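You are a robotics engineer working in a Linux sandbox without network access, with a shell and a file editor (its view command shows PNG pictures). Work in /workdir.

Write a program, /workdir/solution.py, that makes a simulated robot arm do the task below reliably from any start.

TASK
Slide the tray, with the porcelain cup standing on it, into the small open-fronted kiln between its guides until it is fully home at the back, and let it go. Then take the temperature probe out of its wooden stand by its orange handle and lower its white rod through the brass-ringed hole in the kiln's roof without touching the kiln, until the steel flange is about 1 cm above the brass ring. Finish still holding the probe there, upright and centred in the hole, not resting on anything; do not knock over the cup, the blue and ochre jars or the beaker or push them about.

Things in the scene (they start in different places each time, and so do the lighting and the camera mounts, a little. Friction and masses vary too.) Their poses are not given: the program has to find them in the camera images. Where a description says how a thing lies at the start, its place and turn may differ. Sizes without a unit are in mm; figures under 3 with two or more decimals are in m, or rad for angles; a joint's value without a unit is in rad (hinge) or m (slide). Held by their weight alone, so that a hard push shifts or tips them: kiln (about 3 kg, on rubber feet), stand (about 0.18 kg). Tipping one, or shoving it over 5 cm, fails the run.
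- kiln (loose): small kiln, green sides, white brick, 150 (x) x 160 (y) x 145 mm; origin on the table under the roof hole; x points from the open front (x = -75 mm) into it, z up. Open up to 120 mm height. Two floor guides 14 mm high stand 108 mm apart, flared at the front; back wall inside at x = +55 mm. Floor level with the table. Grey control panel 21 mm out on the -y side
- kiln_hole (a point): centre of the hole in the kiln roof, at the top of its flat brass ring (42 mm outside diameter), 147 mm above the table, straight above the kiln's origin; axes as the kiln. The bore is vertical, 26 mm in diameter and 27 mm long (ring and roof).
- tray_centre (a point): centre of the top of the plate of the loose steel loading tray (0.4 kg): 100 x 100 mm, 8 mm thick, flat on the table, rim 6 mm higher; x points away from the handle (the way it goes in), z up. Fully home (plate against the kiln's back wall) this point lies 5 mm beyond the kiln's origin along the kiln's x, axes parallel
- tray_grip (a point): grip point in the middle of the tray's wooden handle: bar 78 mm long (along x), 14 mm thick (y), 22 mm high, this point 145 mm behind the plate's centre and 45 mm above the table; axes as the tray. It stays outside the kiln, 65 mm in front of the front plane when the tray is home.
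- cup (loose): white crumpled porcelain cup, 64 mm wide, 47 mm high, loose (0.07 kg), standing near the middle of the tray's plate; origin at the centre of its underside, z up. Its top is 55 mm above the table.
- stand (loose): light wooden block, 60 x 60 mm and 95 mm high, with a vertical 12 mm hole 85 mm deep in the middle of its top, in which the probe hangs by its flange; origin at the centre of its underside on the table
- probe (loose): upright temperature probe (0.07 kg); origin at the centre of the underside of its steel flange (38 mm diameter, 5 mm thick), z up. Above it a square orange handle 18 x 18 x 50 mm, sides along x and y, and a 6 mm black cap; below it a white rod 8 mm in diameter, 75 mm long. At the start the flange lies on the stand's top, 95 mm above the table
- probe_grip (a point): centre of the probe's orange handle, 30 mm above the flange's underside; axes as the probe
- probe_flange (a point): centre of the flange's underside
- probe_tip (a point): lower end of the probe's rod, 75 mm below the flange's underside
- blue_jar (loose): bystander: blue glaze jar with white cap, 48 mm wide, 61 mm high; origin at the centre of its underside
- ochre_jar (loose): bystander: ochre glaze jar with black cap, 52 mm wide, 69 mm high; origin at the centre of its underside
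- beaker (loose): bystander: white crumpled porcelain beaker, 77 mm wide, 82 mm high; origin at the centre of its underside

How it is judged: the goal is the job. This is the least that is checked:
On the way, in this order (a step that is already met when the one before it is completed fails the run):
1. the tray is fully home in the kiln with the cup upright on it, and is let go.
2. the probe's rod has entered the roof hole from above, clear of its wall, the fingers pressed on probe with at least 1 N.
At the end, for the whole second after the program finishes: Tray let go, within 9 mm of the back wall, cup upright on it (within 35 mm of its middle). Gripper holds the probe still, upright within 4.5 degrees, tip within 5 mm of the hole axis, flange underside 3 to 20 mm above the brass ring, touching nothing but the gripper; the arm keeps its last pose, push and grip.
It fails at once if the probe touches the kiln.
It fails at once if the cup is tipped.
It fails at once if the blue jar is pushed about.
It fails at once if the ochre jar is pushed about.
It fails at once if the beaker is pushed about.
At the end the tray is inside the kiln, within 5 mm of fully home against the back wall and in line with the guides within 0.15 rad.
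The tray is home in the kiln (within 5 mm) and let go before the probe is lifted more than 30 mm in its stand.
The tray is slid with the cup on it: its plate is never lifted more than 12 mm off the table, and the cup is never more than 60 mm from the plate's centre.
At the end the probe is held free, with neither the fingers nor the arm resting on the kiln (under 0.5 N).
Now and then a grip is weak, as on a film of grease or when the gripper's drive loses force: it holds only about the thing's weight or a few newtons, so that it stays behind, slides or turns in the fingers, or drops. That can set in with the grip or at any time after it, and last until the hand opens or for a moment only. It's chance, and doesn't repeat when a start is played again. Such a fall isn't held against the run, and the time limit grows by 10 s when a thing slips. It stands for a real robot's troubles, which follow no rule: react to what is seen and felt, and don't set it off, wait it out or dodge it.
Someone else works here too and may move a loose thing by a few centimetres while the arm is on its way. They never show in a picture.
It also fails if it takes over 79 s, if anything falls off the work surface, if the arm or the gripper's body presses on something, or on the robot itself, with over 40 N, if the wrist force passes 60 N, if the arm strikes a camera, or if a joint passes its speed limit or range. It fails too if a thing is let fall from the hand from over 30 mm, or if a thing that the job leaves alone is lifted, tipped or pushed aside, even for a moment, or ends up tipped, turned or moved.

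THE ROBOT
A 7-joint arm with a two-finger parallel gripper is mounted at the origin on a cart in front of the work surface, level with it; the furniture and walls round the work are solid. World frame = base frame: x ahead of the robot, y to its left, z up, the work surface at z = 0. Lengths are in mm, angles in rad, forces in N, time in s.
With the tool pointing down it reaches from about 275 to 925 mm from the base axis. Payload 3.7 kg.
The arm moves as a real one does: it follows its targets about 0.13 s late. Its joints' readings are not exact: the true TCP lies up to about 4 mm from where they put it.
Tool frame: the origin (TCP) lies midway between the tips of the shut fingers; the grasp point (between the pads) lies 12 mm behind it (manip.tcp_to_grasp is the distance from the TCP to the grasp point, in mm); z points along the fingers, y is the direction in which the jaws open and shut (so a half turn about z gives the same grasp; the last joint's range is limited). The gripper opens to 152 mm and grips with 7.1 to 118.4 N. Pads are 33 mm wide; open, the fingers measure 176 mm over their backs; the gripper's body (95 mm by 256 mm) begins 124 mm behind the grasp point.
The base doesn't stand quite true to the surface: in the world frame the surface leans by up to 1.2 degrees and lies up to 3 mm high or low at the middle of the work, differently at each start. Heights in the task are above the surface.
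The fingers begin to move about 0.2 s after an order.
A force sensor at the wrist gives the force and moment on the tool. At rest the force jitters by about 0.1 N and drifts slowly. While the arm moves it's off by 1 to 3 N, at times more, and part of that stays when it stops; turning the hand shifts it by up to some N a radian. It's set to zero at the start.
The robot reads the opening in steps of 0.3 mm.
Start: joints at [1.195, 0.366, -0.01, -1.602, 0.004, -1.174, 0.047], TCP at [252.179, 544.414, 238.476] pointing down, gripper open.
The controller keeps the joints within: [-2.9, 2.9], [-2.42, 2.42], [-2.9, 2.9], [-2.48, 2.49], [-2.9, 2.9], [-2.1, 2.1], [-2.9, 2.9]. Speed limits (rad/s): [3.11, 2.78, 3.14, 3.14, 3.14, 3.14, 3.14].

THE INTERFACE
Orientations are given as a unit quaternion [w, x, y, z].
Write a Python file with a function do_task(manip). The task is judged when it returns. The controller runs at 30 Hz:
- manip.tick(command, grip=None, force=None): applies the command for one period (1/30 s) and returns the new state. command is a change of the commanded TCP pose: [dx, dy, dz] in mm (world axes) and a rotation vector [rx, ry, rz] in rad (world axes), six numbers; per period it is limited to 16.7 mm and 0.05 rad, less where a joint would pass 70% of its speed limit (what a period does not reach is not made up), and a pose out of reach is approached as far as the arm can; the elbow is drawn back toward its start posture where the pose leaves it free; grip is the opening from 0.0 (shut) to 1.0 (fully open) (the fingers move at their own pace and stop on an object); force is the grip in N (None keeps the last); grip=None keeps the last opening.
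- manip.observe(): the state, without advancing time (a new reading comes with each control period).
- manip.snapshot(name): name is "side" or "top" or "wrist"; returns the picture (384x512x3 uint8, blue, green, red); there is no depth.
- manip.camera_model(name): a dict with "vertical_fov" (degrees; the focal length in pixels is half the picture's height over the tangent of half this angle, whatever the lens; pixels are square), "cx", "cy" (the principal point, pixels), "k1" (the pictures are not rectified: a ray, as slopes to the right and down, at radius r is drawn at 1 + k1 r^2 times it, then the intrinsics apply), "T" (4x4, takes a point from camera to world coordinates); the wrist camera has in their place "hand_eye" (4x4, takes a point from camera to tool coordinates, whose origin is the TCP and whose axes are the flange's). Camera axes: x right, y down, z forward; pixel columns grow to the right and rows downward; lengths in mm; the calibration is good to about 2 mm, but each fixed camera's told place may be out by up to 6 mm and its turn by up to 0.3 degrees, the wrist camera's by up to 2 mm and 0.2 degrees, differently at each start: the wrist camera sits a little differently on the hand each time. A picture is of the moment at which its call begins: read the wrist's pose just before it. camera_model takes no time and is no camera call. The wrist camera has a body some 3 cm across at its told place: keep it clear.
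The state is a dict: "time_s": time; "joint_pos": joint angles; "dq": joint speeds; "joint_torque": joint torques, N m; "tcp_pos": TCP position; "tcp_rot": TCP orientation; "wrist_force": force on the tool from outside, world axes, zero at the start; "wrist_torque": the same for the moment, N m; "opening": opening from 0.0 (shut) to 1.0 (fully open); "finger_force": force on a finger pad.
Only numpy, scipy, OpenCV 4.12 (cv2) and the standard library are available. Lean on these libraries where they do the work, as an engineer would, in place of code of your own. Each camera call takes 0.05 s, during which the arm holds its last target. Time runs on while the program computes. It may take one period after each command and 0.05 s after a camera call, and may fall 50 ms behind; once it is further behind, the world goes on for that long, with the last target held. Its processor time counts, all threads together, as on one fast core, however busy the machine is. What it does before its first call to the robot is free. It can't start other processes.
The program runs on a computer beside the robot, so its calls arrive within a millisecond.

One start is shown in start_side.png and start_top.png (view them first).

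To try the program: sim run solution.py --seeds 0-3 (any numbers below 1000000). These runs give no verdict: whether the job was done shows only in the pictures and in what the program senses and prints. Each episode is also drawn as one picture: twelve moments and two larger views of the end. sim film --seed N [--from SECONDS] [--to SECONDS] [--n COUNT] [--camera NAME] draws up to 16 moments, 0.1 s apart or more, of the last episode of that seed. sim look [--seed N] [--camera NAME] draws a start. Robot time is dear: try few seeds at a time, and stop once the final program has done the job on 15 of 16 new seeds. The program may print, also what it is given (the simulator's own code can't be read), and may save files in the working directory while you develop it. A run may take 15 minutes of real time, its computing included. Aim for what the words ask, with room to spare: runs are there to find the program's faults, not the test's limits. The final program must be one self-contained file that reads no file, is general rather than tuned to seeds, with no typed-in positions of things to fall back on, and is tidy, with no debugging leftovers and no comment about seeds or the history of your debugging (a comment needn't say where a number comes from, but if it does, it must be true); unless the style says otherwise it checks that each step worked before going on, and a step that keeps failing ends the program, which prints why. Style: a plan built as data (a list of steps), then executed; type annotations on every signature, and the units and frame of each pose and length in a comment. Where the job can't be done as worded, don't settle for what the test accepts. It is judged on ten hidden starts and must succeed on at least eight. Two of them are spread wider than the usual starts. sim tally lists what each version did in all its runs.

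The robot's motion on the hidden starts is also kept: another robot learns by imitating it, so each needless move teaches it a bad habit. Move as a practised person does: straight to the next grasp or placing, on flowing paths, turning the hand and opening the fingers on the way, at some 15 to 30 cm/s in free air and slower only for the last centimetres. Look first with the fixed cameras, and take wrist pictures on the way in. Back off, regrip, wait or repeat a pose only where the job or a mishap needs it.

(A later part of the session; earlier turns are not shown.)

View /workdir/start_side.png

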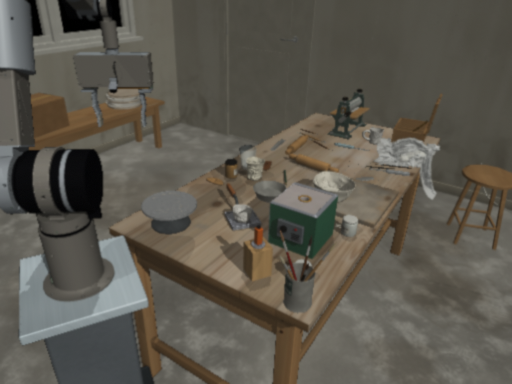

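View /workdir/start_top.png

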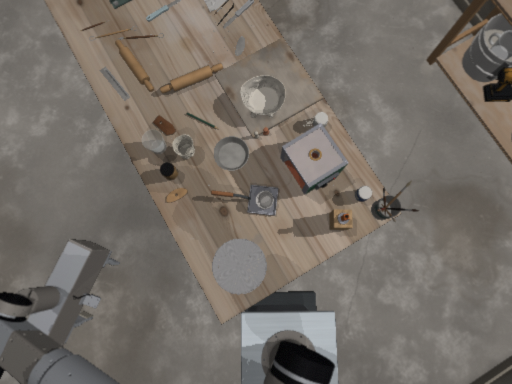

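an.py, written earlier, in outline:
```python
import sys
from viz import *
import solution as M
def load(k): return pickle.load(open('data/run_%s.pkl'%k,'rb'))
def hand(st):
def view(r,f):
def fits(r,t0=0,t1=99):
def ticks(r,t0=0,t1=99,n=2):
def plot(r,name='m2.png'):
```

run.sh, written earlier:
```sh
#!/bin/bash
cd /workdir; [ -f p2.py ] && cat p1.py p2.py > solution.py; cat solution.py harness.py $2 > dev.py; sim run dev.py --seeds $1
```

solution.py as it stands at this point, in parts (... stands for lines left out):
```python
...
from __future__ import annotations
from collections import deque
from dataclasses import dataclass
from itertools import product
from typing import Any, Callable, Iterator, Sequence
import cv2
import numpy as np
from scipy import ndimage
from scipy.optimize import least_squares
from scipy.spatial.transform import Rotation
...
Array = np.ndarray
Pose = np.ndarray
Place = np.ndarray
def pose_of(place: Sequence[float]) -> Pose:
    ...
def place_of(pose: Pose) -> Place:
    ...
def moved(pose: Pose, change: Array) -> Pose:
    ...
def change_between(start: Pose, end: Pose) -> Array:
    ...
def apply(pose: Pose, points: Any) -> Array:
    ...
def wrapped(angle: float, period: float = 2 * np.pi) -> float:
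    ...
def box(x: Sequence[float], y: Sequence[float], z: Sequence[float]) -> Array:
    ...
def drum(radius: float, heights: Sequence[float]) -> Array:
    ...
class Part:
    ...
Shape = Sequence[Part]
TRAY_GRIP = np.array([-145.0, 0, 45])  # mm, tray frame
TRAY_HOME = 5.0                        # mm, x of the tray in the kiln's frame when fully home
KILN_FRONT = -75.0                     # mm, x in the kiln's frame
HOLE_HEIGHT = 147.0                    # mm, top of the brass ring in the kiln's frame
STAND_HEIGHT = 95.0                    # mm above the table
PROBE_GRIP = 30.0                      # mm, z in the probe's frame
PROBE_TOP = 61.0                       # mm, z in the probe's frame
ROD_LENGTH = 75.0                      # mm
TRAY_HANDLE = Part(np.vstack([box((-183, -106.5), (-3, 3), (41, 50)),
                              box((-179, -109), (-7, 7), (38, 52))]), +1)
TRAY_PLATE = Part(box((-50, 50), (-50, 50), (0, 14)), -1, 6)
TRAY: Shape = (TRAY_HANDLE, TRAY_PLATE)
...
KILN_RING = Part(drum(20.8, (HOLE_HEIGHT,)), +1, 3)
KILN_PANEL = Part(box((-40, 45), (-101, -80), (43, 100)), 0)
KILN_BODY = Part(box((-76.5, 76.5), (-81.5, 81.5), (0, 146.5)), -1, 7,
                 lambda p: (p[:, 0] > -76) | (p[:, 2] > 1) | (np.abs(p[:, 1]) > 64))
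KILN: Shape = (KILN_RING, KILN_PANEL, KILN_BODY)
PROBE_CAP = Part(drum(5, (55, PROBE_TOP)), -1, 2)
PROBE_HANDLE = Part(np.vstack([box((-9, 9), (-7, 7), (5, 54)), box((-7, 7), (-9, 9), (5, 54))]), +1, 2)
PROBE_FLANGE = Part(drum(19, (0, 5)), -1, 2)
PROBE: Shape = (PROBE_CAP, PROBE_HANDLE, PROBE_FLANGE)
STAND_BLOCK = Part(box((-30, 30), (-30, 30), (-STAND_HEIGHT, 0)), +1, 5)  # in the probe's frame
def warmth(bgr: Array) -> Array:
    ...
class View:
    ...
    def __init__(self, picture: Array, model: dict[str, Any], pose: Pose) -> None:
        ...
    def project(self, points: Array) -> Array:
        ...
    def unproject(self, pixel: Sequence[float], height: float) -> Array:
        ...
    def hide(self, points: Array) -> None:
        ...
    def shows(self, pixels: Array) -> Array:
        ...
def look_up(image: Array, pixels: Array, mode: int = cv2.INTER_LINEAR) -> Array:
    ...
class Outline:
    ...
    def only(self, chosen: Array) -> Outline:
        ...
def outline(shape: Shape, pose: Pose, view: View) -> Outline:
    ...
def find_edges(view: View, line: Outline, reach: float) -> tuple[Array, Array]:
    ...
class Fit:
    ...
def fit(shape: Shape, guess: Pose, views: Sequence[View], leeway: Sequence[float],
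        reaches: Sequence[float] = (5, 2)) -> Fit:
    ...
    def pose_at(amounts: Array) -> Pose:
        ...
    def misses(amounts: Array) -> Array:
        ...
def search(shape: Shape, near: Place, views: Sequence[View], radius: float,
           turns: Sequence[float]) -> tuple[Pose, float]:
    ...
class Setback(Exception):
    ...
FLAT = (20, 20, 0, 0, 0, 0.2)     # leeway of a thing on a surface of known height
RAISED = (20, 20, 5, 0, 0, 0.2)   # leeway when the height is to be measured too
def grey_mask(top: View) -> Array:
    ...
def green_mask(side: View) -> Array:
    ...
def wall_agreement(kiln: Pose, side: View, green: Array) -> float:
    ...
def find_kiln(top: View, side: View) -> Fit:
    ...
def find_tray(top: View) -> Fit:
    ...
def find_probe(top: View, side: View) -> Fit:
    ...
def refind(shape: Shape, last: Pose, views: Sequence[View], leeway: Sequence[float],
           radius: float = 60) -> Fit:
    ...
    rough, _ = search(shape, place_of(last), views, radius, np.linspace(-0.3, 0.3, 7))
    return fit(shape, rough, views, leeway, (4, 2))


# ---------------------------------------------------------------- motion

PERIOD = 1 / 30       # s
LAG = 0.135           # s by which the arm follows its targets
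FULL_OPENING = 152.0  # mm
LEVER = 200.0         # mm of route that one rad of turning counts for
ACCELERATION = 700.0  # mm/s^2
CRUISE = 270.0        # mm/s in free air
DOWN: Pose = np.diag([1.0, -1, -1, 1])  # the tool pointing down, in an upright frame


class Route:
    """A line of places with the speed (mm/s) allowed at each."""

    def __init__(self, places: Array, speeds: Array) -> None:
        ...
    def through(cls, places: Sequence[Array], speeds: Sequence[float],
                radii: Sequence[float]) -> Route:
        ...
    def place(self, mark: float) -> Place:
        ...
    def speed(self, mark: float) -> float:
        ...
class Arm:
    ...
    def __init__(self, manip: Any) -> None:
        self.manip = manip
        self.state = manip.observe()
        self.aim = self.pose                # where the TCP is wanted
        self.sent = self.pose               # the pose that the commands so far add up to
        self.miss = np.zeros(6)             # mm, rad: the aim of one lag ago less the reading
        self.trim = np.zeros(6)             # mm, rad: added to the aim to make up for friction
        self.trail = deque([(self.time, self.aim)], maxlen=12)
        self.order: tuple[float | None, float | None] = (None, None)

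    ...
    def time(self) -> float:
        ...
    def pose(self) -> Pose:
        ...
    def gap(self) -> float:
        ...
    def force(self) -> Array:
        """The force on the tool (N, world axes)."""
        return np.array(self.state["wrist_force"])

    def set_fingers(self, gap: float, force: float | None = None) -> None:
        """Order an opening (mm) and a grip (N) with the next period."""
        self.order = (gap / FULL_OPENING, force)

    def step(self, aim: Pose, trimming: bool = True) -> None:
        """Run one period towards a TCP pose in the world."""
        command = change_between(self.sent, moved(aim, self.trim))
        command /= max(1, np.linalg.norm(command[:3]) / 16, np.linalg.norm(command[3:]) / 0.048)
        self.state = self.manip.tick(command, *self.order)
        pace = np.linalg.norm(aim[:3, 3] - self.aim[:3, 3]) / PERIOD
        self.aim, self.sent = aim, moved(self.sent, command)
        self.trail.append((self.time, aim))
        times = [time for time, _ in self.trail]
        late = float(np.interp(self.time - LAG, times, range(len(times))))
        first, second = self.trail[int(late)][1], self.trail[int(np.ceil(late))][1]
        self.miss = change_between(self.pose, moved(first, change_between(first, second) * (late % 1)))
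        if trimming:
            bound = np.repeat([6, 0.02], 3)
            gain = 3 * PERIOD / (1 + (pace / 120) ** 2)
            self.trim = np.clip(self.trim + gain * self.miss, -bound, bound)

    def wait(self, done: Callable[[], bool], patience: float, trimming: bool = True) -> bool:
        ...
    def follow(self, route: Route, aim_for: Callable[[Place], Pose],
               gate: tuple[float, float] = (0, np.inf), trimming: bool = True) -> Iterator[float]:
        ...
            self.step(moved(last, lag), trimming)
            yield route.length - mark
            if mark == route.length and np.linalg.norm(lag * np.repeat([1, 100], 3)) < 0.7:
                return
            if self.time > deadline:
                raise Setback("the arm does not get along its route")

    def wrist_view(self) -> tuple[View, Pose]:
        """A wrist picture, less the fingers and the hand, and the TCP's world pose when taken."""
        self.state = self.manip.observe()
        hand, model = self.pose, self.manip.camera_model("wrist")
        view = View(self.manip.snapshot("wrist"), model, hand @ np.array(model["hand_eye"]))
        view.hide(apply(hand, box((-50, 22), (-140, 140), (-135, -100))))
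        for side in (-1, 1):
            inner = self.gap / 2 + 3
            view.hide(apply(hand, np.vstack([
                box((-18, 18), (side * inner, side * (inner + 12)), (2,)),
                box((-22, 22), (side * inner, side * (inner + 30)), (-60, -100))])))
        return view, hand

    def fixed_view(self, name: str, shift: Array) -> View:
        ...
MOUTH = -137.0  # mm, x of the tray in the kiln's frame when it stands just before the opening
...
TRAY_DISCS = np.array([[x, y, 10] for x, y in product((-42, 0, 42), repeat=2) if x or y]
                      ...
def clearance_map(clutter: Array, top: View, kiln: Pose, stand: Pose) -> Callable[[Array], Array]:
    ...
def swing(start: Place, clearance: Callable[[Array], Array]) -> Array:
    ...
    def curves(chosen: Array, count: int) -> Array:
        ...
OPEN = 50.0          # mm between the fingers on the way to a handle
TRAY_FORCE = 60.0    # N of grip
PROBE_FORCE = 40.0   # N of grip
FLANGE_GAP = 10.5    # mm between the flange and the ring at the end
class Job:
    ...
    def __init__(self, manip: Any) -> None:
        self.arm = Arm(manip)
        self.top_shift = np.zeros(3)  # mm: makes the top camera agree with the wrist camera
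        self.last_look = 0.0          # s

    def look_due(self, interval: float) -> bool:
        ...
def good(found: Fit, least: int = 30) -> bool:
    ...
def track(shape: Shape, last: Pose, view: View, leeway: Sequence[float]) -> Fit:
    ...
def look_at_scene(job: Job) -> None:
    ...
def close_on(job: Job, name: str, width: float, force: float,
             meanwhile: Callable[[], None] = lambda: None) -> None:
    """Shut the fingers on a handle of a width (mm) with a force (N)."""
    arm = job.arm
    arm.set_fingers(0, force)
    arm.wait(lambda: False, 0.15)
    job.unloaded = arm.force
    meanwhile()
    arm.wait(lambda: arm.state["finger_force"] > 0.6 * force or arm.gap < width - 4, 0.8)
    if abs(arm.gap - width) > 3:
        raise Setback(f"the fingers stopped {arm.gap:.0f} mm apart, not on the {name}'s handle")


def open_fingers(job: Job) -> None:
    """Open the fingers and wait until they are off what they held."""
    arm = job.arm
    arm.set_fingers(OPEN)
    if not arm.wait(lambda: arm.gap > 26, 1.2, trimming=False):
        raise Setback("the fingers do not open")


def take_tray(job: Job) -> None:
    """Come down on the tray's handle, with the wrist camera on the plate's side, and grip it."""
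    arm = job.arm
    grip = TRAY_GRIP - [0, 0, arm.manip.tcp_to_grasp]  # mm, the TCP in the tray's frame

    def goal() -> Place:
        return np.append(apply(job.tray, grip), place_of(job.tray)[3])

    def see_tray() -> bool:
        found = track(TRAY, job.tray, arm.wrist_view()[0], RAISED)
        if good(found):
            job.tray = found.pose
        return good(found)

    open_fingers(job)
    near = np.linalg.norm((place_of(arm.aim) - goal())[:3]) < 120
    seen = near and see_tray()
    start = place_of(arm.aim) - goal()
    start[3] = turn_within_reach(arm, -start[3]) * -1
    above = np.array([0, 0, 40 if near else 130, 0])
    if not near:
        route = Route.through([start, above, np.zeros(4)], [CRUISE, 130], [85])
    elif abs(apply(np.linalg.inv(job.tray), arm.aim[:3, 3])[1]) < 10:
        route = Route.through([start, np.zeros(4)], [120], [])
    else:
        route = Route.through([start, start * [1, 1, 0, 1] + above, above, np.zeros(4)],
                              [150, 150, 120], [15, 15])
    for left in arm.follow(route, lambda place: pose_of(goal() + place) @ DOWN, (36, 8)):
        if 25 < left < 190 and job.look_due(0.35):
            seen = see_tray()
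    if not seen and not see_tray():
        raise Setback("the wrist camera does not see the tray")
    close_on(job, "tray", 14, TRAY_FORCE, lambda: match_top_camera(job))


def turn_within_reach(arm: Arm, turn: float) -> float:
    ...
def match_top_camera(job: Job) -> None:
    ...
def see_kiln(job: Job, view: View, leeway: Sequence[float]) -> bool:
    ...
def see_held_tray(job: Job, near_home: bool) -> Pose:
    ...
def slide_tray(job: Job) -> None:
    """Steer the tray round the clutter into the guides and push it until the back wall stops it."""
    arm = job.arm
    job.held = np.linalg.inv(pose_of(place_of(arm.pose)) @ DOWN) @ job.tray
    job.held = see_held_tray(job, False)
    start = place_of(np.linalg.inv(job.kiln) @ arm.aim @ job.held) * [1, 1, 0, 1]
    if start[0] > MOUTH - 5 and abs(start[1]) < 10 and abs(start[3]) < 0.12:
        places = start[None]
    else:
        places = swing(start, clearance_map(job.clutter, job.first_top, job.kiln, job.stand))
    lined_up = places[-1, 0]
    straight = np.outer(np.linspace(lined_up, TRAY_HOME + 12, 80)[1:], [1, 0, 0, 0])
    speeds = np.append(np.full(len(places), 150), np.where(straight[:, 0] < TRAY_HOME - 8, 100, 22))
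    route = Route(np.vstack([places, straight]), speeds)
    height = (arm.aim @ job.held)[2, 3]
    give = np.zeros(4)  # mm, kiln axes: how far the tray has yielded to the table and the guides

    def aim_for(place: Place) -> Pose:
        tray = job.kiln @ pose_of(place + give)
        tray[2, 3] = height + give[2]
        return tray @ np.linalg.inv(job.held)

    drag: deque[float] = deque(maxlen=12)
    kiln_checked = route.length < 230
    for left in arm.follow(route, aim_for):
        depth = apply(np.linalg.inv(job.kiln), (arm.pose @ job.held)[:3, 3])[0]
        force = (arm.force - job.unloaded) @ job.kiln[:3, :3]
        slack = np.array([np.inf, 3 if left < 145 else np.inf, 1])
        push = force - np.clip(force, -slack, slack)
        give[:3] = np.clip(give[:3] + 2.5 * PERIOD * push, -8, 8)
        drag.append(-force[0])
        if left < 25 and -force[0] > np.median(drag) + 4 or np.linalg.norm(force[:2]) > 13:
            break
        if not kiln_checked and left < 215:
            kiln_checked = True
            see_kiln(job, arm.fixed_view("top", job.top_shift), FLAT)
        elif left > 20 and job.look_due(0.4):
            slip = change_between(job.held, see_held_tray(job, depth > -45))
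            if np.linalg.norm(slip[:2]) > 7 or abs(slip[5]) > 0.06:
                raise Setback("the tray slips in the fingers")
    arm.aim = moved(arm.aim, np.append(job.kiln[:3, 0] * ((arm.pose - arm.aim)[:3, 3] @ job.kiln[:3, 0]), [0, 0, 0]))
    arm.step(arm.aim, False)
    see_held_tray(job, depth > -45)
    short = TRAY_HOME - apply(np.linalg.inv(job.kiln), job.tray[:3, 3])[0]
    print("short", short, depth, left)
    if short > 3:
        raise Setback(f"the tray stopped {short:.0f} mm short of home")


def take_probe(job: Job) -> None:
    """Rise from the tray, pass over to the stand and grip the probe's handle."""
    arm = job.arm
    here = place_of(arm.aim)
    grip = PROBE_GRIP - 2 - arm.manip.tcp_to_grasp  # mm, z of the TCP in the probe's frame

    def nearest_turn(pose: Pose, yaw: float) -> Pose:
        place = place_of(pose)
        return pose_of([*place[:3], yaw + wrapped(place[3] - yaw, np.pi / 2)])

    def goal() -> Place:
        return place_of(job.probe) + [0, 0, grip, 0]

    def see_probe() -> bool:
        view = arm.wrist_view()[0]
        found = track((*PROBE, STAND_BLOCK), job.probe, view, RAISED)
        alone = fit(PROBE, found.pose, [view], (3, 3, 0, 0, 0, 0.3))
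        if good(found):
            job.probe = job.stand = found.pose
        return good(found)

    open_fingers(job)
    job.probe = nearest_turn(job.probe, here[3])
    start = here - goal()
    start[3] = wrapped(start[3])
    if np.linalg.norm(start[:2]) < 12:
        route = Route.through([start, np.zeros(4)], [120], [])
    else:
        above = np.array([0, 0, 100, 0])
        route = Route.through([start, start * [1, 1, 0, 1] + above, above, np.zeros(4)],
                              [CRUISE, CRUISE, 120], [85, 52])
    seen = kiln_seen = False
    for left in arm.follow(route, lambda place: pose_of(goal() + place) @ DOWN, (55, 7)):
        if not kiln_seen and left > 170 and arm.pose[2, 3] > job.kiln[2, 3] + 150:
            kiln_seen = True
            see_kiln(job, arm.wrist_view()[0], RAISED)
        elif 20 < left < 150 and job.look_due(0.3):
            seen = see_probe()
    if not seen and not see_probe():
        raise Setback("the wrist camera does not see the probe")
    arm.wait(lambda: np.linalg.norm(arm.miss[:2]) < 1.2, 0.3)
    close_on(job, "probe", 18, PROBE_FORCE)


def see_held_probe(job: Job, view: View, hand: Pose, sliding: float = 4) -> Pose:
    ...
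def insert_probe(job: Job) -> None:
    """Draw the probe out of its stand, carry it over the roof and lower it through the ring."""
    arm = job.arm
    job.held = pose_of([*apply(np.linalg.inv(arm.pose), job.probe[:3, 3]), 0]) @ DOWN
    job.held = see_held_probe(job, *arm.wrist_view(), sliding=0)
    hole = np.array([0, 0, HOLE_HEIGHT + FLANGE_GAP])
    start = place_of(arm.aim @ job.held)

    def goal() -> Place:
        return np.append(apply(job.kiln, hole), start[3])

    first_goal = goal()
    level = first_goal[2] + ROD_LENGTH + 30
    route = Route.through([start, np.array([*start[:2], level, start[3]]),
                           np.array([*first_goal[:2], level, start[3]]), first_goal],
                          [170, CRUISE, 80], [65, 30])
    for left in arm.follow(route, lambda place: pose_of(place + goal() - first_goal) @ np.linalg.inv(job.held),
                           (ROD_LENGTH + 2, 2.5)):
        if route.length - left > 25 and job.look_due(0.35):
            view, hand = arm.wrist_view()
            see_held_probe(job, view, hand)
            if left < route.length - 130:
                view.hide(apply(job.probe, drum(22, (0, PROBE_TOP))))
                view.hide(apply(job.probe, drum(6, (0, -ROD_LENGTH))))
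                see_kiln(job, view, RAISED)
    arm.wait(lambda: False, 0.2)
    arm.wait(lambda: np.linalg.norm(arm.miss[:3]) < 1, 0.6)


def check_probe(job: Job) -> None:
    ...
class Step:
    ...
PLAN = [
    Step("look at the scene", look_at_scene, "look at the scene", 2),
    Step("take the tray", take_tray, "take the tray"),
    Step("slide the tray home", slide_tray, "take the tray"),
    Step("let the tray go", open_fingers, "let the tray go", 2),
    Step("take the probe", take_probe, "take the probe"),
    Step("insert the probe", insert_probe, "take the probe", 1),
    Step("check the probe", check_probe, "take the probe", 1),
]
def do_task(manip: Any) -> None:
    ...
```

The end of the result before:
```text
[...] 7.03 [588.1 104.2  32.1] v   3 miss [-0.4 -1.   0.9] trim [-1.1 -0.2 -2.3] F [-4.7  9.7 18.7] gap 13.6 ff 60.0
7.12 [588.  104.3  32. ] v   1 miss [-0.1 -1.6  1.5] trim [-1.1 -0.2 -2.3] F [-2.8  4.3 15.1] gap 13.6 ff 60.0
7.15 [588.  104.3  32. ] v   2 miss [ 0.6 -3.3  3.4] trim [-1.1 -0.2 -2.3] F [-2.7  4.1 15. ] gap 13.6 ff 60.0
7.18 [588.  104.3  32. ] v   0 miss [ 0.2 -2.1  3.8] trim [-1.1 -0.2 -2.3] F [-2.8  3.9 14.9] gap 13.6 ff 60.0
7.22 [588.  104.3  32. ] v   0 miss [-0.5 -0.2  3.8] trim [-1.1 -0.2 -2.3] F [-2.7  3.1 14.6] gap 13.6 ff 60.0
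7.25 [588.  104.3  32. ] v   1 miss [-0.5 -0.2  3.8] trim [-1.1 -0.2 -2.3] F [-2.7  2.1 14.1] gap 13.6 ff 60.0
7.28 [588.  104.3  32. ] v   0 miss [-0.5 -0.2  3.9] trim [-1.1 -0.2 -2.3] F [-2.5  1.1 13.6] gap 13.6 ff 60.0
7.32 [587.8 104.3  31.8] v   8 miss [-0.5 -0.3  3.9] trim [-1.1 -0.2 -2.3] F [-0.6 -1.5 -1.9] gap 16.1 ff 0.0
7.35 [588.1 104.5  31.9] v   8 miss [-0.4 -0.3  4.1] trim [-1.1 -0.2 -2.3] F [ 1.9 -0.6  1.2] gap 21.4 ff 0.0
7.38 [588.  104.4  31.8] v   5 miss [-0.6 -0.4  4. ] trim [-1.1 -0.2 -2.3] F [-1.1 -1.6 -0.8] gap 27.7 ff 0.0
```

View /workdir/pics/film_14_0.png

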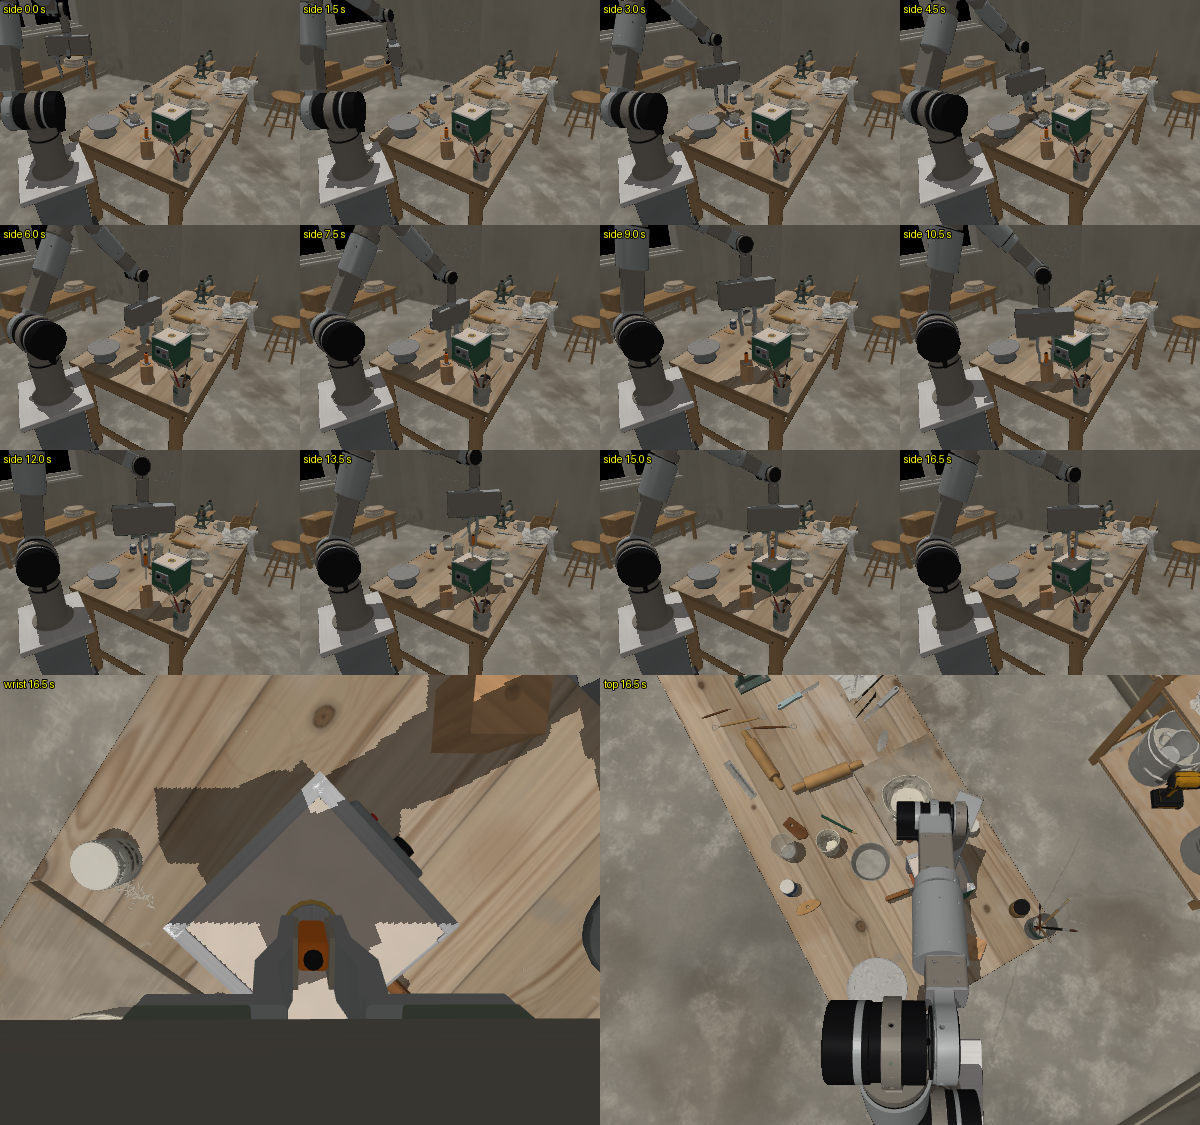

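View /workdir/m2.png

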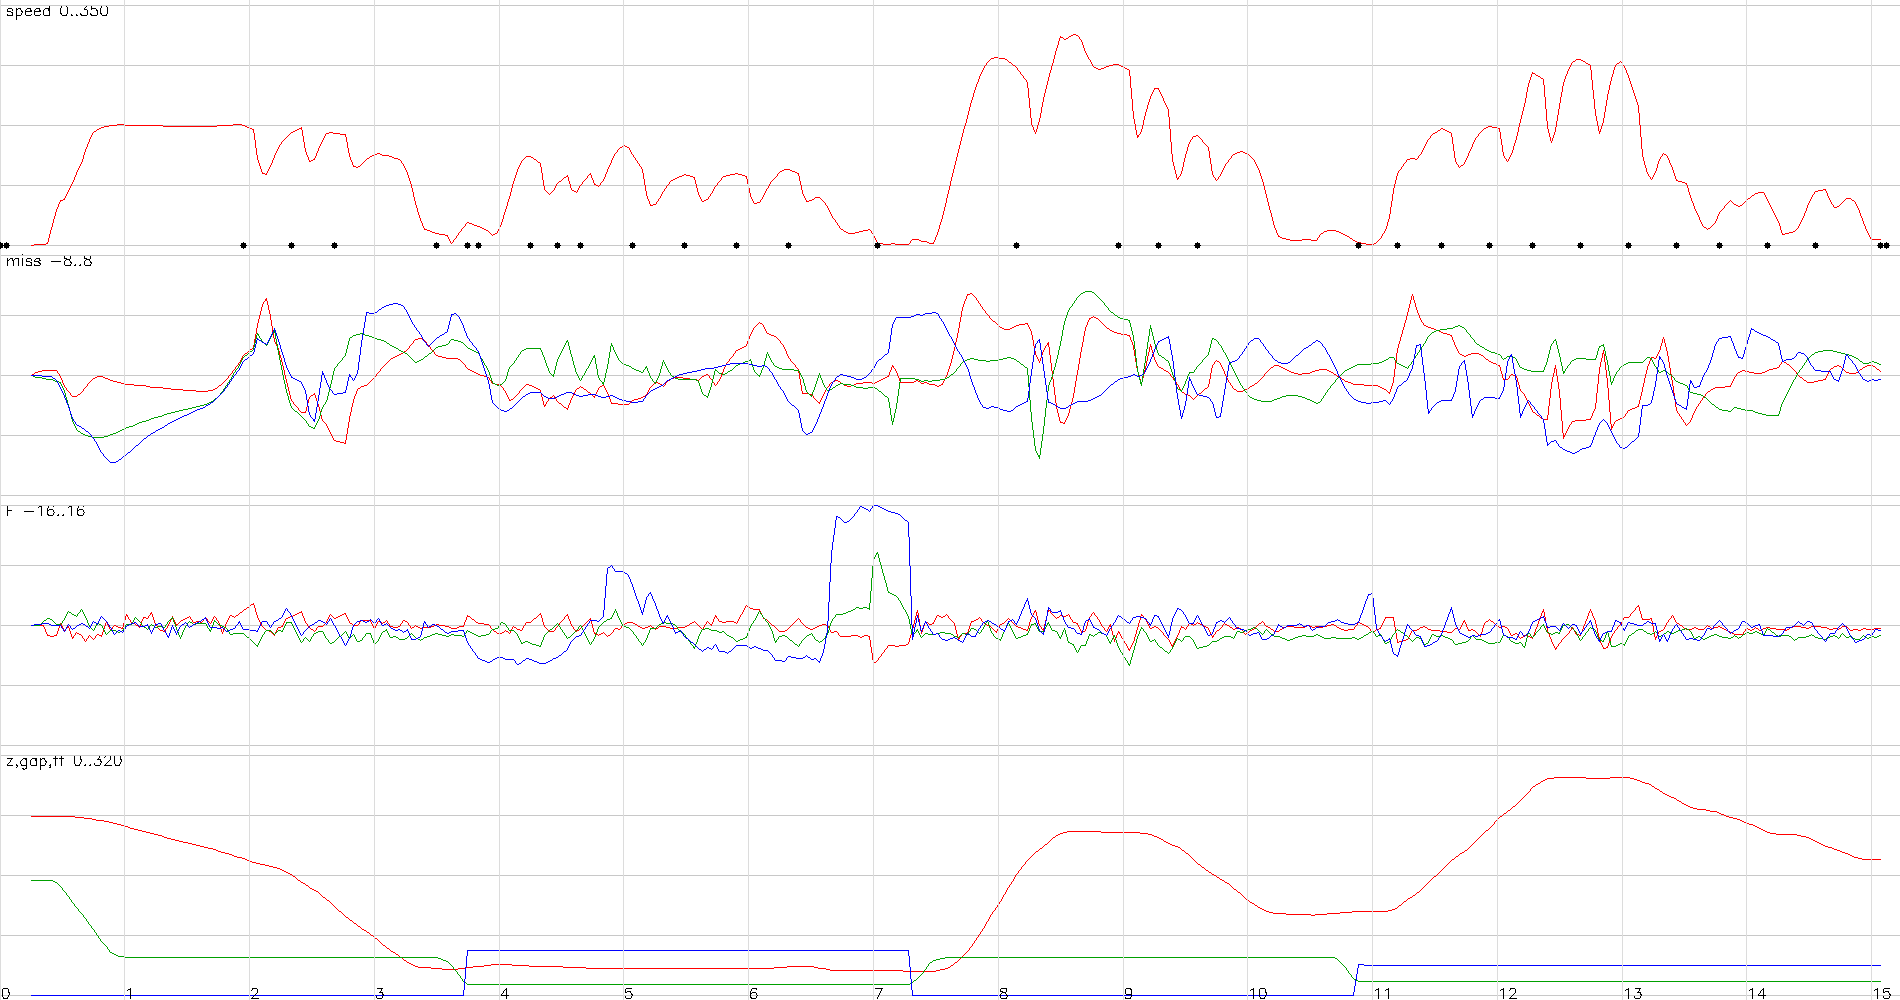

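```bash
cd /workdir; cat > t5.py <<'E'
from an import *
from scipy.optimize import least_squares
r=load(344218);T=r['ticks']
t=np.array([s['time_s'] for s in T]);P=np.array([s['tcp_pos'] for s in T]);C=P[0]+np.cumsum([s['cmd'][:3] for s in T],0)
dq=np.array([s['dq'] for s in T]);Q=np.array([s['joint_pos'] for s in T])
tt=np.arange(t[0]-.1,t[-1],.002)
from scipy.signal import lfilter
def model(d,tau):
  k=np.ravel(np.c_[t-1/30+1e-6,t]);v=np.stack([np.r_[C[:1],C[:-1]],C],1).reshape(-1,3)
  u=np.stack([np.interp(tt-d,k,v[:,i]) for i in range(3)],1)-C[0];a=np.exp(-.002/tau)
  y=lfilter([1-a],[1,-a],u,axis=0)+C[0]
  return np.stack([np.interp(t,tt,y[:,i]) for i in range(3)],1)
f=least_squares(lambda x:np.diff(model(*x)-P,axis=0).ravel(),[.08,.05]);print(f.x*1000,np.std(f.fun))
D=model(*f.x)-P
for i in range(0,len(t),5): print('%.2f'%t[i],D[i].round(1),T[i]['trim'][:3].round(1),dq[i].round(2))
E
python3 t5.py
```

```text
[74.8  69.01] 0.4145668522302253
0.25 [ 0.4 -0.3 -0.1] [0. 0. 0.] [-0. -0. -0.  0.  0. -0.  0.]
0.42 [ 0.8 -0.9 -0.5] [ 0.1 -0.1 -0. ] [-0.   -0.   -0.06  0.    0.   -0.    0.27]
0.58 [-1.2 -3.9 -3.4] [-0.  -0.4 -0.4] [ 0.   -0.   -0.21 -0.06  0.09  0.08  0.65]
0.75 [-0.7 -4.2 -5. ] [-0.2 -1.1 -1. ] [-0.04 -0.   -0.3  -0.09  0.12  0.1   0.91]
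0.92 [-1.6 -4.1 -6.6] [-0.2 -1.8 -1.9] [-0.07  0.05 -0.29 -0.07  0.13  0.1   0.95]
1.08 [-1.9 -4.2 -6.3] [-0.3 -2.3 -2.8] [-0.08  0.07 -0.27 -0.05  0.13  0.09  0.95]
1.25 [-2.2 -4.3 -6.1] [-0.4 -2.8 -3.5] [-0.1   0.08 -0.26 -0.04  0.13  0.08  0.95]
1.42 [-2.4 -4.4 -6.1] [-0.6 -3.3 -4. ] [-0.12  0.09 -0.24 -0.02  0.13  0.07  0.94]
1.58 [-2.7 -4.5 -6. ] [-0.8 -3.6 -4.4] [-0.14  0.1  -0.23 -0.    0.14  0.06  0.94]
1.75 [-2.3 -3.9 -5.3] [-0.9 -3.9 -4.8] [-0.16  0.12 -0.21  0.    0.14  0.05  0.94]
1.92 [-0.6 -1.9 -3.6] [-0.9 -4.  -4.8] [-0.17  0.13 -0.19  0.    0.15  0.05  0.93]
2.13 [ 1.4 -0.  -1.6] [-0.3 -3.6 -4.5] [-0.12  0.09 -0.11 -0.    0.13  0.09  0.73]
2.30 [-2.6 -4.9 -4.5] [-0.  -3.4 -4.2] [-0.17  0.15 -0.11 -0.03  0.15  0.2   0.75]
2.52 [-3.3 -5.2 -3.9] [-0.3 -3.9 -4.4] [-0.13  0.14  0.   -0.08  0.11  0.23  0.42]
2.68 [-5.6 -2.  -4.6] [-1.  -4.2 -4.6] [-0.16  0.16  0.1  -0.15  0.07  0.29  0.24]
2.90 [-2.  -1.2 -0.3] [-1.5 -3.6 -4.5] [-0.11  0.1   0.16 -0.12  0.    0.25  0.06]
3.07 [-0.7 -1.4  1.2] [-1.5 -3.1 -3.5] [-0.12  0.12  0.19 -0.12 -0.    0.26  0.03]
3.23 [ 0.3 -1.7  2.1] [-1.2 -2.6 -2.2] [-0.11  0.1   0.16 -0.1   0.    0.22  0.03]
3.40 [ 0.9 -1.1  1.5] [-0.1 -2.  -0.7] [-0.06  0.    0.1  -0.02 -0.11  0.06  0.06]
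3.62 [1.3 0.6 3.8] [ 0.6 -1.1  0.6] [-0.03 -0.02  0.06 -0.01 -0.06  0.01  0.04]
3.83 [ 0.6 -0.3  1. ] [ 0.9 -0.1  2.1] [-0.04 -0.06  0.07 -0.01 -0.05  0.01  0.04]
4.05 [-0.3 -0.3 -0.4] [ 0.7 -0.3  1.5] [-0.16 -0.01  0.09  0.   -0.07  0.   -0.04]
4.22 [-0.6  1.8  0.2] [0.4 0.  1. ] [-0.32 -0.01  0.16 -0.   -0.14  0.03 -0.37]
4.43 [-2.3  2.4 -0.4] [0.  0.3 0.7] [-0.25 -0.04  0.16 -0.06 -0.13  0.04 -0.45]
4.65 [-1.9  2.6 -0.6] [-0.3  0.5  0.3] [-0.25 -0.04  0.14 -0.06 -0.12  0.04 -0.45]
4.87 [-2.2  2.4 -1.1] [-0.5  0.6  0.1] [-0.27 -0.03  0.1  -0.03 -0.08  0.02 -0.35]
5.03 [-3.   2.2 -1.7] [-1.   0.8 -0.3] [-0.26 -0.01  0.04 -0.02 -0.05  0.01 -0.21]
5.25 [-2.3  2.3 -1.3] [-1.3  0.8 -0.7] [-0.14 -0.01  0.04 -0.01 -0.02  0.   -0.13]
5.42 [-1.8  1.2 -0.8] [-1.5  0.9 -0.8] [-0.19 -0.02  0.04 -0.01 -0.03  0.   -0.14]
5.63 [-2.3  1.7 -0.5] [-1.5  0.8 -0.8] [-0.13 -0.    0.03 -0.   -0.02 -0.   -0.11]
5.80 [-0.9  1.4 -0.1] [-1.6  0.7 -0.6] [-0.19  0.    0.03 -0.   -0.03 -0.03 -0.14]
6.02 [1.1 2.7 0.1] [-1.1  0.8 -0.4] [-0.13 -0.    0.02  0.   -0.02  0.   -0.1 ]
6.18 [ 1.5  1.8 -0.7] [-0.2  1.  -0.3] [-0.19 -0.    0.03  0.04 -0.02 -0.03 -0.13]
6.40 [-1.5  1.7 -4.1] [ 0.3  1.1 -0.6] [-0.15  0.    0.02  0.04 -0.03 -0.   -0.09]
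6.57 [-1.5  1.2 -2.9] [-0.3  0.9 -1.9] [-0.13  0.05  0.04  0.02 -0.03 -0.   -0.09]
6.73 [-1.3  0.7 -2. ] [-0.6  0.5 -2.3] [-0.05  0.01  0.03  0.02 -0.02 -0.   -0.03]
6.90 [-1.3 -0.2 -2.2] [-0.9  0.2 -2.4] [-0.05 -0.    0.02  0.   -0.02  0.   -0.02]
7.12 [-1.  -1.9  0.7] [-1.1 -0.2 -2.3] [-0.    0.    0.    0.   -0.02 -0.01  0.  ]
7.28 [-1.6 -0.5  1.5] [-1.1 -0.2 -2.3] [ 0.    0.    0.01 -0.   -0.02 -0.    0.02]
7.45 [-1.8 -0.5  1.9] [-1.2 -0.2 -1.9] [-0.01 -0.    0.02  0.   -0.01  0.    0.03]
7.62 [ 0.4 -0.   1.4] [-1.3 -0.3 -0.7] [-0.   -0.16  0.01 -0.   -0.03 -0.19  0.03]
7.78 [ 3.9  0.8 -1.7] [-0.9 -0.2 -0.6] [ 0.   -0.29  0.    0.15 -0.05 -0.41  0.04]
7.95 [ 2.6  0.8 -4.3] [-0.5 -0.1 -0.7] [ 0.   -0.32 -0.    0.24 -0.05 -0.54  0.05]
8.12 [ 2.4  0.3 -5. ] [-0.2 -0.  -0.9] [-0.03 -0.31 -0.    0.2  -0.03 -0.51  0.1 ]
8.33 [ 2.3 -2.6 -3.8] [-0.  -0.3 -0.9] [-0.07 -0.22 -0.14  0.   -0.   -0.23  0.21]
8.50 [-2.8  3.9 -5.3] [-0.  -0.3 -1. ] [-0.14 -0.29 -0.28 -0.28  0.04 -0.02  0.3 ]
8.67 [ 4.1  7.  -3.3] [-0.1  0.1 -1.2] [-0.17 -0.21 -0.25 -0.32  0.05  0.03  0.28]
8.83 [ 4.3  6.5 -2.2] [ 0.2  0.5 -1.3] [-0.2  -0.18 -0.24 -0.29  0.05  0.11  0.26]
9.05 [ 3.5  5.2 -1.3] [ 0.4  0.9 -1.4] [-0.19 -0.12 -0.19 -0.17  0.01  0.04  0.15]
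9.22 [ 2.1  3.8 -0.3] [ 0.5  1.  -1.3] [-0.24 -0.07 -0.18 -0.22  0.03  0.15  0.15]
9.43 [ 1.6  3.  -1.1] [ 0.5  1.1 -1.2] [-0.13  0.03 -0.01 -0.17  0.06  0.28  0.01]
9.60 [ 0.3  3.3 -1.7] [ 0.2  1.1 -1.5] [-0.12  0.18  0.01 -0.21  0.06  0.34  0.  ]
9.82 [-0.2  2.2 -0.7] [ 0.3  1.5 -1.9] [-0.07  0.15  0.12 -0.13  0.05  0.29 -0.05]
9.98 [-0.6  0.1  1.2] [ 0.1  1.5 -1.6] [-0.09  0.18  0.11 -0.14  0.05  0.29 -0.05]
10.15 [ 0.5 -0.4  1.7] [-0.   0.8 -0.8] [-0.07  0.08  0.07 -0.07  0.01  0.13 -0.01]
10.32 [ 0.2 -0.7  0.8] [ 0.2  0.1 -0.3] [-0.04 -0.    0.04 -0.01  0.    0.03  0.  ]
10.48 [ 0.4 -1.8  2. ] [ 0.3 -0.7  0.4] [-0.03  0.    0.04 -0.01  0.    0.01  0.03]
10.65 [ 0.4 -1.4  1.4] [ 0.4 -1.5  1.4] [-0.03 -0.05  0.04 -0.01 -0.05  0.    0.03]
10.82 [-0.2 -0.8 -0.2] [ 0.3 -1.5  1.2] [-0.03 -0.02  0.04 -0.01 -0.03  0.    0.02]
11.03 [-0.6 -0.5 -0.8] [-0.  -1.1  0.4] [-0.01 -0.01  0.02 -0.   -0.03  0.01  0.03]
11.20 [ 4.  -0.6  0.8] [-0.2 -0.9 -0.1] [ 0.   -0.17  0.    0.07 -0.09 -0.35  0.1 ]
11.42 [ 3.1  1.7 -2.3] [ 0.5 -0.6  0.1] [ 0.   -0.2   0.    0.18 -0.09 -0.38  0.09]
11.63 [ 2.6  2.8 -2.5] [ 1.  -0.2 -0.3] [ 0.   -0.18  0.02  0.16 -0.06 -0.28  0.05]
11.80 [ 2.5  2.1 -2.7] [ 1.2  0.3 -0.4] [ 0.01 -0.17  0.03  0.21 -0.07 -0.39  0.07]
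12.02 [ 1.4  1.7 -2.8] [ 1.4  0.6 -0.6] [-0.   -0.13  0.05  0.22 -0.04 -0.29  0.06]
12.18 [ 0.9  1.4 -3.3] [ 1.4  0.7 -0.7] [ 0.03 -0.01  0.11  0.4  -0.03 -0.4   0.16]
12.40 [-2.5  1.3 -7.3] [ 1.2  0.8 -0.9] [ 0.04  0.17  0.13  0.29 -0.   -0.13  0.17]
12.57 [-2.8  1.4 -6.6] [ 1.   0.9 -1.3] [ 0.06  0.35  0.19  0.44 -0.   -0.1   0.26]
12.78 [-3.3  0.7 -4.7] [ 0.8  1.  -1.7] [ 0.04  0.25  0.12  0.31 -0.   -0.09  0.17]
12.95 [-3.2  1.  -6.6] [ 0.7  1.  -2. ] [ 0.05  0.36  0.17  0.53 -0.03 -0.15  0.23]
13.17 [-2.7  0.5 -4. ] [ 0.4  1.2 -2.6] [ 0.03  0.2   0.07  0.15 -0.02 -0.    0.09]
13.33 [ 0.4  0.7 -2.4] [ 0.7  1.3 -2.7] [ 0.02  0.15  0.03 -0.   -0.01  0.23  0.04]
13.55 [-1.9 -0.  -2.1] [ 0.1  1.1 -3.1] [-0.    0.03  0.   -0.1   0.    0.09  0.01]
13.72 [-0.9 -1.1 -1.2] [-0.6  0.4 -3.1] [ 0.   -0.    0.01 -0.07  0.    0.09  0.  ]
13.93 [-0.4 -2.  -0. ] [-0.8 -0.3 -2.4] [-0.    0.04  0.   -0.08  0.    0.11  0.  ]
14.10 [-0.6 -3.1  0.8] [-0.7 -1.2 -1.6] [ 0.    0.05  0.01 -0.11 -0.    0.16 -0.  ]
14.32 [-0.1 -2.4  0.4] [-0.5 -2.3 -0.7] [-0.03 -0.    0.   -0.   -0.    0.02  0.  ]
14.48 [-1.  -0.9 -0.4] [-0.5 -2.2 -0.2] [-0.02  0.04  0.01 -0.09 -0.    0.14  0.  ]
14.70 [ 0.1 -0.5  1.3] [-0.5 -1.7 -0.2] [-0.    0.04  0.01 -0.07  0.    0.11  0.  ]
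14.87 [-0.2 -0.6  0.9] [-0.4 -1.2  0.1] [-0.    0.04  0.01 -0.07 -0.    0.09  0.  ]
15.03 [-0.1 -0.4  0.2] [-0.1 -0.7 -0. ] [ 0.   -0.    0.01 -0.01 -0.01  0.02  0.01]
```

```bash
cd /workdir; python3 - <<'E'
s=open('p2.py').read()
def rep(a,b,n=1):
    global s
    assert s.count(a)>=1,a
    s=s.replace(a,b)
def between(a,b,new):
    global s
    i=s.index(a);j=s.index(b,i);s=s[:i]+new+s[j:]
rep("LAG = 0.135           # s by which the arm follows its targets\n","SHUTTER = 0.05        # s that a picture takes\nLAGS = np.array([0.085, 0.11, 0.145, 0.235])  # s: the arm is at the mean of its targets so long ago\n")
rep("CRUISE = 270.0 ","CRUISE = 260.0 ")
rep("""        self.trail = deque([(self.time, self.aim)], maxlen=12)
""","""        self.trimmed = np.ones(6)           # 0 for the axes on which the trim is left as it is
        self.trail = deque([np.append(self.time, np.zeros(6))], maxlen=24)  # s, and the aim's travel
""")
between("    def step(self, aim","    def wrist_view",'''    def step(self, aim: Pose) -> None:
        """Run one period towards a TCP pose in the world."""
        bound = np.repeat([8, 0.025], 3)
        error = np.clip(self.miss * self.trimmed, -bound / 2, bound / 2)
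        self.trim = np.clip(self.trim + 5 * PERIOD * error, -bound, bound)
        command = change_between(self.sent, moved(aim, self.trim + 0.35 * error))
        command /= max(1, np.linalg.norm(command[:3]) / 16.5, np.linalg.norm(command[3:]) / 0.049)
        self.state = self.manip.tick(command, *self.order)
        before = self.trail[-1][1:]
        travel = before + change_between(self.aim, aim)
        self.trail.extend([np.append(self.time - PERIOD, before), np.append(self.time, travel)])
        self.aim, self.sent = aim, moved(self.sent, command)
        times, *axes = np.array(self.trail).T
        expected = np.array([np.interp(self.time - LAGS, times, axis).mean() for axis in axes])
        self.miss = change_between(self.pose, moved(aim, expected - travel))

    def wait(self, done: Callable[[], bool], patience: float) -> bool:
        """Hold the aim until something is done or the patience (s) runs out; whether it is done."""
        end = self.time + patience
        while not done() and self.time < end:
            self.step(self.aim)
        return done()

    def follow(self, route: Route, aim_for: Callable[[Place], Pose],
               look_if: Callable[[float], bool] = lambda left: False, interval: float = 0.35,
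               gate: tuple[float, float] = (0, np.inf)) -> Iterator[tuple[float, bool]]:
        """Run along a route; after each period, yield what is left (mm) and whether to look now.

        aim_for gives the TCP's world pose for a place of the route; when its answer changes under
        way, the change is blended in. A look comes every interval (s) while look_if(mm left) holds,
        and the steps round it are longer so that the arm does not falter. gate is (mm left,
        mm sideways): the last stretch is only entered while the hand is that well in line.
        """
        mark, speed, deadline = 0.0, 0.0, self.time + 4 + route.length / 50
        last, lag, rate = self.aim, np.zeros(6), np.zeros(6)
        look, next_look = False, self.time
        while True:
            looked, look = look, self.time >= next_look and look_if(route.length - mark)
            next_look = self.time + interval if look else next_look
            span = PERIOD + (SHUTTER / 2 if look or looked else 0)
            lag += change_between(aim_for(route.place(mark)), last)
            allowed = max(route.speed(mark + speed * span), 15)
            if np.linalg.norm(lag[:2] - self.miss[:2]) + 40 * abs(lag[5]) > gate[1]:
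                room = max(route.length - gate[0] - mark - speed * span, 0)
                allowed = min(allowed, np.sqrt(2 * ACCELERATION * room))
            speed = float(np.clip(allowed, speed - 2 * ACCELERATION * span, speed + ACCELERATION * span))
            mark = min(mark + speed * span, route.length)
            rate -= (64 * lag + 16 * rate) * PERIOD  # critically damped at 8 rad/s
            lag += rate * PERIOD
            last = aim_for(route.place(mark))
            self.step(moved(last, lag))
            yield route.length - mark, look
            if mark == route.length and np.linalg.norm(lag * np.repeat([1, 100], 3)) < 1:
                return
            if self.time > deadline:
                raise Setback("the arm does not get along its route")

''')
between("        self.last_look = 0.0","\n\ndef good","")
rep("arm.wait(lambda: False, 0.15)\n    job.unloaded = arm.force\n    meanwhile()","arm.wait(lambda: False, 0.09)\n    meanwhile()\n    job.unloaded = arm.force")
rep("arm.gap > 26, 1.2, trimming=False","arm.gap > 21, 1.2")
rep("""        raise Setback("the fingers do not open")
""","""        raise Setback("the fingers do not open")
    arm.trimmed[:] = 1
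""")
rep("""    for left in arm.follow(route, lambda place: pose_of(goal() + place) @ DOWN, (36, 8)):
        if 25 < left < 190 and job.look_due(0.35):
""","""    for _, look in arm.follow(route, lambda place: pose_of(goal() + place) @ DOWN,
                              lambda left: 15 < left < 170, gate=(36, 9)):
        if look:
""")
between("    drag: deque","def take_probe",'''    drag: deque[float] = deque(maxlen=12)
    kiln_checked = route.length < 230
    arm.trimmed[2] = 0
    for left, look in arm.follow(route, aim_for, lambda left: 22 < left < route.length - 20):
        depth = apply(np.linalg.inv(job.kiln), (arm.pose @ job.held)[:3, 3])[0]
        force = (arm.force - job.unloaded) @ job.kiln[:3, :3]
        sideways = force[1] - np.clip(force[1], -3, 3) if left < 150 else 0
        push = np.array([0, 2 * sideways, 1.2 * np.clip(force[2] - 2, -6, 10), 0])
        give[:] = np.clip(give + push * PERIOD, -10, 10)
        drag.append(-force[0])
        if left < 25 and -force[0] > np.median(drag) + 4 or np.linalg.norm(force[:2]) > 14:
            break
        if look and not kiln_checked and left < 230:
            kiln_checked = True
            see_kiln(job, arm.fixed_view("top", job.top_shift), FLAT)
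        elif look:
            slip = change_between(job.held, see_held_tray(job, depth > -45))
            if np.linalg.norm(slip[:2]) > 7 or abs(slip[5]) > 0.06:
                raise Setback("the tray slips in the fingers")
    arm.trimmed[:] = 0
    arm.set_fingers(OPEN)
    arm.step(moved(arm.aim, np.append((arm.pose - arm.aim)[:3, 3] * [1, 1, 0], [0, 0, 0])))
    see_held_tray(job, depth > -45)
    short = TRAY_HOME - apply(np.linalg.inv(job.kiln), job.tray[:3, 3])[0]
    print("short %.1f depth %.1f left %.1f"%(short, depth, left), give)
    if short > 3:
        raise Setback(f"the tray stopped {short:.0f} mm short of home")


''')
rep("nearest_turn(job.probe, here[3])","nearest_turn(job.probe, here[3] + 0.2)")
rep("""    for left in arm.follow(route, lambda place: pose_of(goal() + place) @ DOWN, (55, 7)):
        if not kiln_seen and left > 170 and arm.pose[2, 3] > job.kiln[2, 3] + 150:
            kiln_seen = True
            see_kiln(job, arm.wrist_view()[0], RAISED)
        elif 20 < left < 150 and job.look_due(0.3):
""","""    for left, look in arm.follow(route, lambda place: pose_of(goal() + place) @ DOWN,
                                 lambda left: 12 < left < 150 or not kiln_seen and arm.pose[2, 3] > job.kiln[2, 3] + 130, 0.3, (52, 8)):
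        if look and left > 150:
            kiln_seen = True
            see_kiln(job, arm.wrist_view()[0], RAISED)
        elif look:
""")
rep("    arm.wait(lambda: np.linalg.norm(arm.miss[:2]) < 1.2, 0.3)\n","")
rep("""    for left in arm.follow(route, lambda place: pose_of(place + goal() - first_goal) @ np.linalg.inv(job.held),
                           (ROD_LENGTH + 2, 2.5)):
        if route.length - left > 25 and job.look_due(0.35):
""","""    for left, look in arm.follow(route, lambda place: pose_of(place + goal() - first_goal) @ np.linalg.inv(job.held),
                           lambda left: left < route.length - 25, 0.3, (ROD_LENGTH + 2, 4)):
        if look:
""")
rep("[170, CRUISE, 80]","[150, CRUISE, 90]")
open('p2.py','w').write(s)
E
./run.sh 1-6
```

```text
seed 1: ran (14.82 s, 0.12 s of it while the program computed)
  peaks (forces smoothed over 0.04 s; joint_speed as a share of its limit): {'wrist_N': 15.66, 'joint_speed': 0.53}
  printed:
    key 366734
      0.0 s  look at the scene: done
      3.8 s  take the tray: done
    short -0.3 depth 3.0 left 10.1 [ 0.  -0.1 -7.5  0. ]
      6.8 s  slide the tray home: done
      7.0 s  let the tray go: done
      9.7 s  take the probe: done
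     13.4 s  insert the probe: done
    final tip [ 0.6  0.7 83.1] gap 11.091866162928284 tilt 0.5335132483014329
     13.4 s  check the probe: done
seed 2: ran (17.03 s, 0.12 s of it while the program computed)
  peaks (forces smoothed over 0.04 s; joint_speed as a share of its limit): {'wrist_N': 15.16, 'joint_speed': 0.29}; upsets: ['kiln was moved 19 mm at 6.6 s']
  printed:
    key 324749
      0.0 s  look at the scene: done
      4.2 s  take the tray: done
      7.0 s  slide the tray home: the tray is no longer seen in the fingers
      8.4 s  take the tray: done
    short 2.7 depth -3.5 left 18.2 [0.  0.  0.6 0. ]
      8.7 s  slide the tray home: done
      8.9 s  let the tray go: done
     11.8 s  take the probe: done
     15.6 s  insert the probe: done
    final tip [-0.3  0.3 86.5] gap 14.465443404054582 tilt 0.5230731848031384
     15.6 s  check the probe: done
seed 3: ran (15.06 s, 0.12 s of it while the program computed)
  peaks (forces smoothed over 0.04 s; joint_speed as a share of its limit): {'wrist_N': 12.35, 'joint_speed': 0.26}; upsets: ['kiln was moved 25 mm at 3.1 s']
  printed:
    key 316809
      0.0 s  look at the scene: done
      3.8 s  take the tray: done
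    short -2.9 depth 6.5 left 7.1 [ 0.   0.  -6.7  0. ]
      6.9 s  slide the tray home: done
      7.2 s  let the tray go: done
      9.9 s  take the probe: done
     13.7 s  insert the probe: done
    final tip [-0.6  0.5 85.9] gap 13.912979585207466 tilt 0.4854402903926861
     13.7 s  check the probe: done
seed 4: ran (15.11 s, 0.12 s of it while the program computed)
  peaks (forces smoothed over 0.04 s; joint_speed as a share of its limit): {'wrist_N': 20.02, 'joint_speed': 0.28}
  printed:
    key 362143
      0.0 s  look at the scene: done
      3.9 s  take the tray: done
    short -1.6 depth 5.3 left 7.9 [ 0.   0.  -5.6  0. ]
      6.8 s  slide the tray home: done
      7.1 s  let the tray go: done
      9.9 s  take the probe: done
     13.7 s  insert the probe: done
    final tip [ 0.3  0.  82.9] gap 10.914128013911949 tilt 0.08796762658525463
     13.7 s  check the probe: done
seed 5: ran (16.24 s, 0.16 s of it while the program computed)
  peaks (forces smoothed over 0.04 s; joint_speed as a share of its limit): {'wrist_N': 8.31, 'joint_speed': 0.28}
  printed:
    key 320648
      0.0 s  look at the scene: done
      4.1 s  take the tray: done
    short -0.3 depth 6.5 left 7.3 [ 0.   1.6 -7.   0. ]
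      7.6 s  slide the tray home: done
      7.8 s  let the tray go: done
     10.6 s  take the probe: done
     14.8 s  insert the probe: done
    final tip [-1.2  1.4 95.2] gap 23.201892677643826 tilt 1.6330899427941594
     14.8 s  check the probe: done
seed 6: ran (15.89 s, 0.14 s of it while the program computed)
  peaks (forces smoothed over 0.04 s; joint_speed as a share of its limit): {'wrist_N': 11.47, 'joint_speed': 0.3}
  printed:
    key 348301
      0.0 s  look at the scene: done
      3.7 s  take the tray: done
    short -0.6 depth 5.2 left 8.2 [ 0.   0.  -9.3  0. ]
      7.6 s  slide the tray home: done
      7.9 s  let the tray go: done
     10.6 s  take the probe: done
     14.5 s  insert the probe: done
    final tip [ 1.3 -0.1 81.9] gap 9.92549566253436 tilt 0.5457841870649878
     14.5 s  check the probe: done
seed 1 drawn, picture: /workdir/pics/film_20_1.png
seed 2 drawn, picture: /workdir/pics/film_20_2.png
seed 3 drawn, picture: /workdir/pics/film_20_3.png
seed 4 drawn, picture: /workdir/pics/film_20_4.png
seed 5 drawn, picture: /workdir/pics/film_20_5.png
seed 6 drawn, picture: /workdir/pics/film_20_6.png
6 run
```

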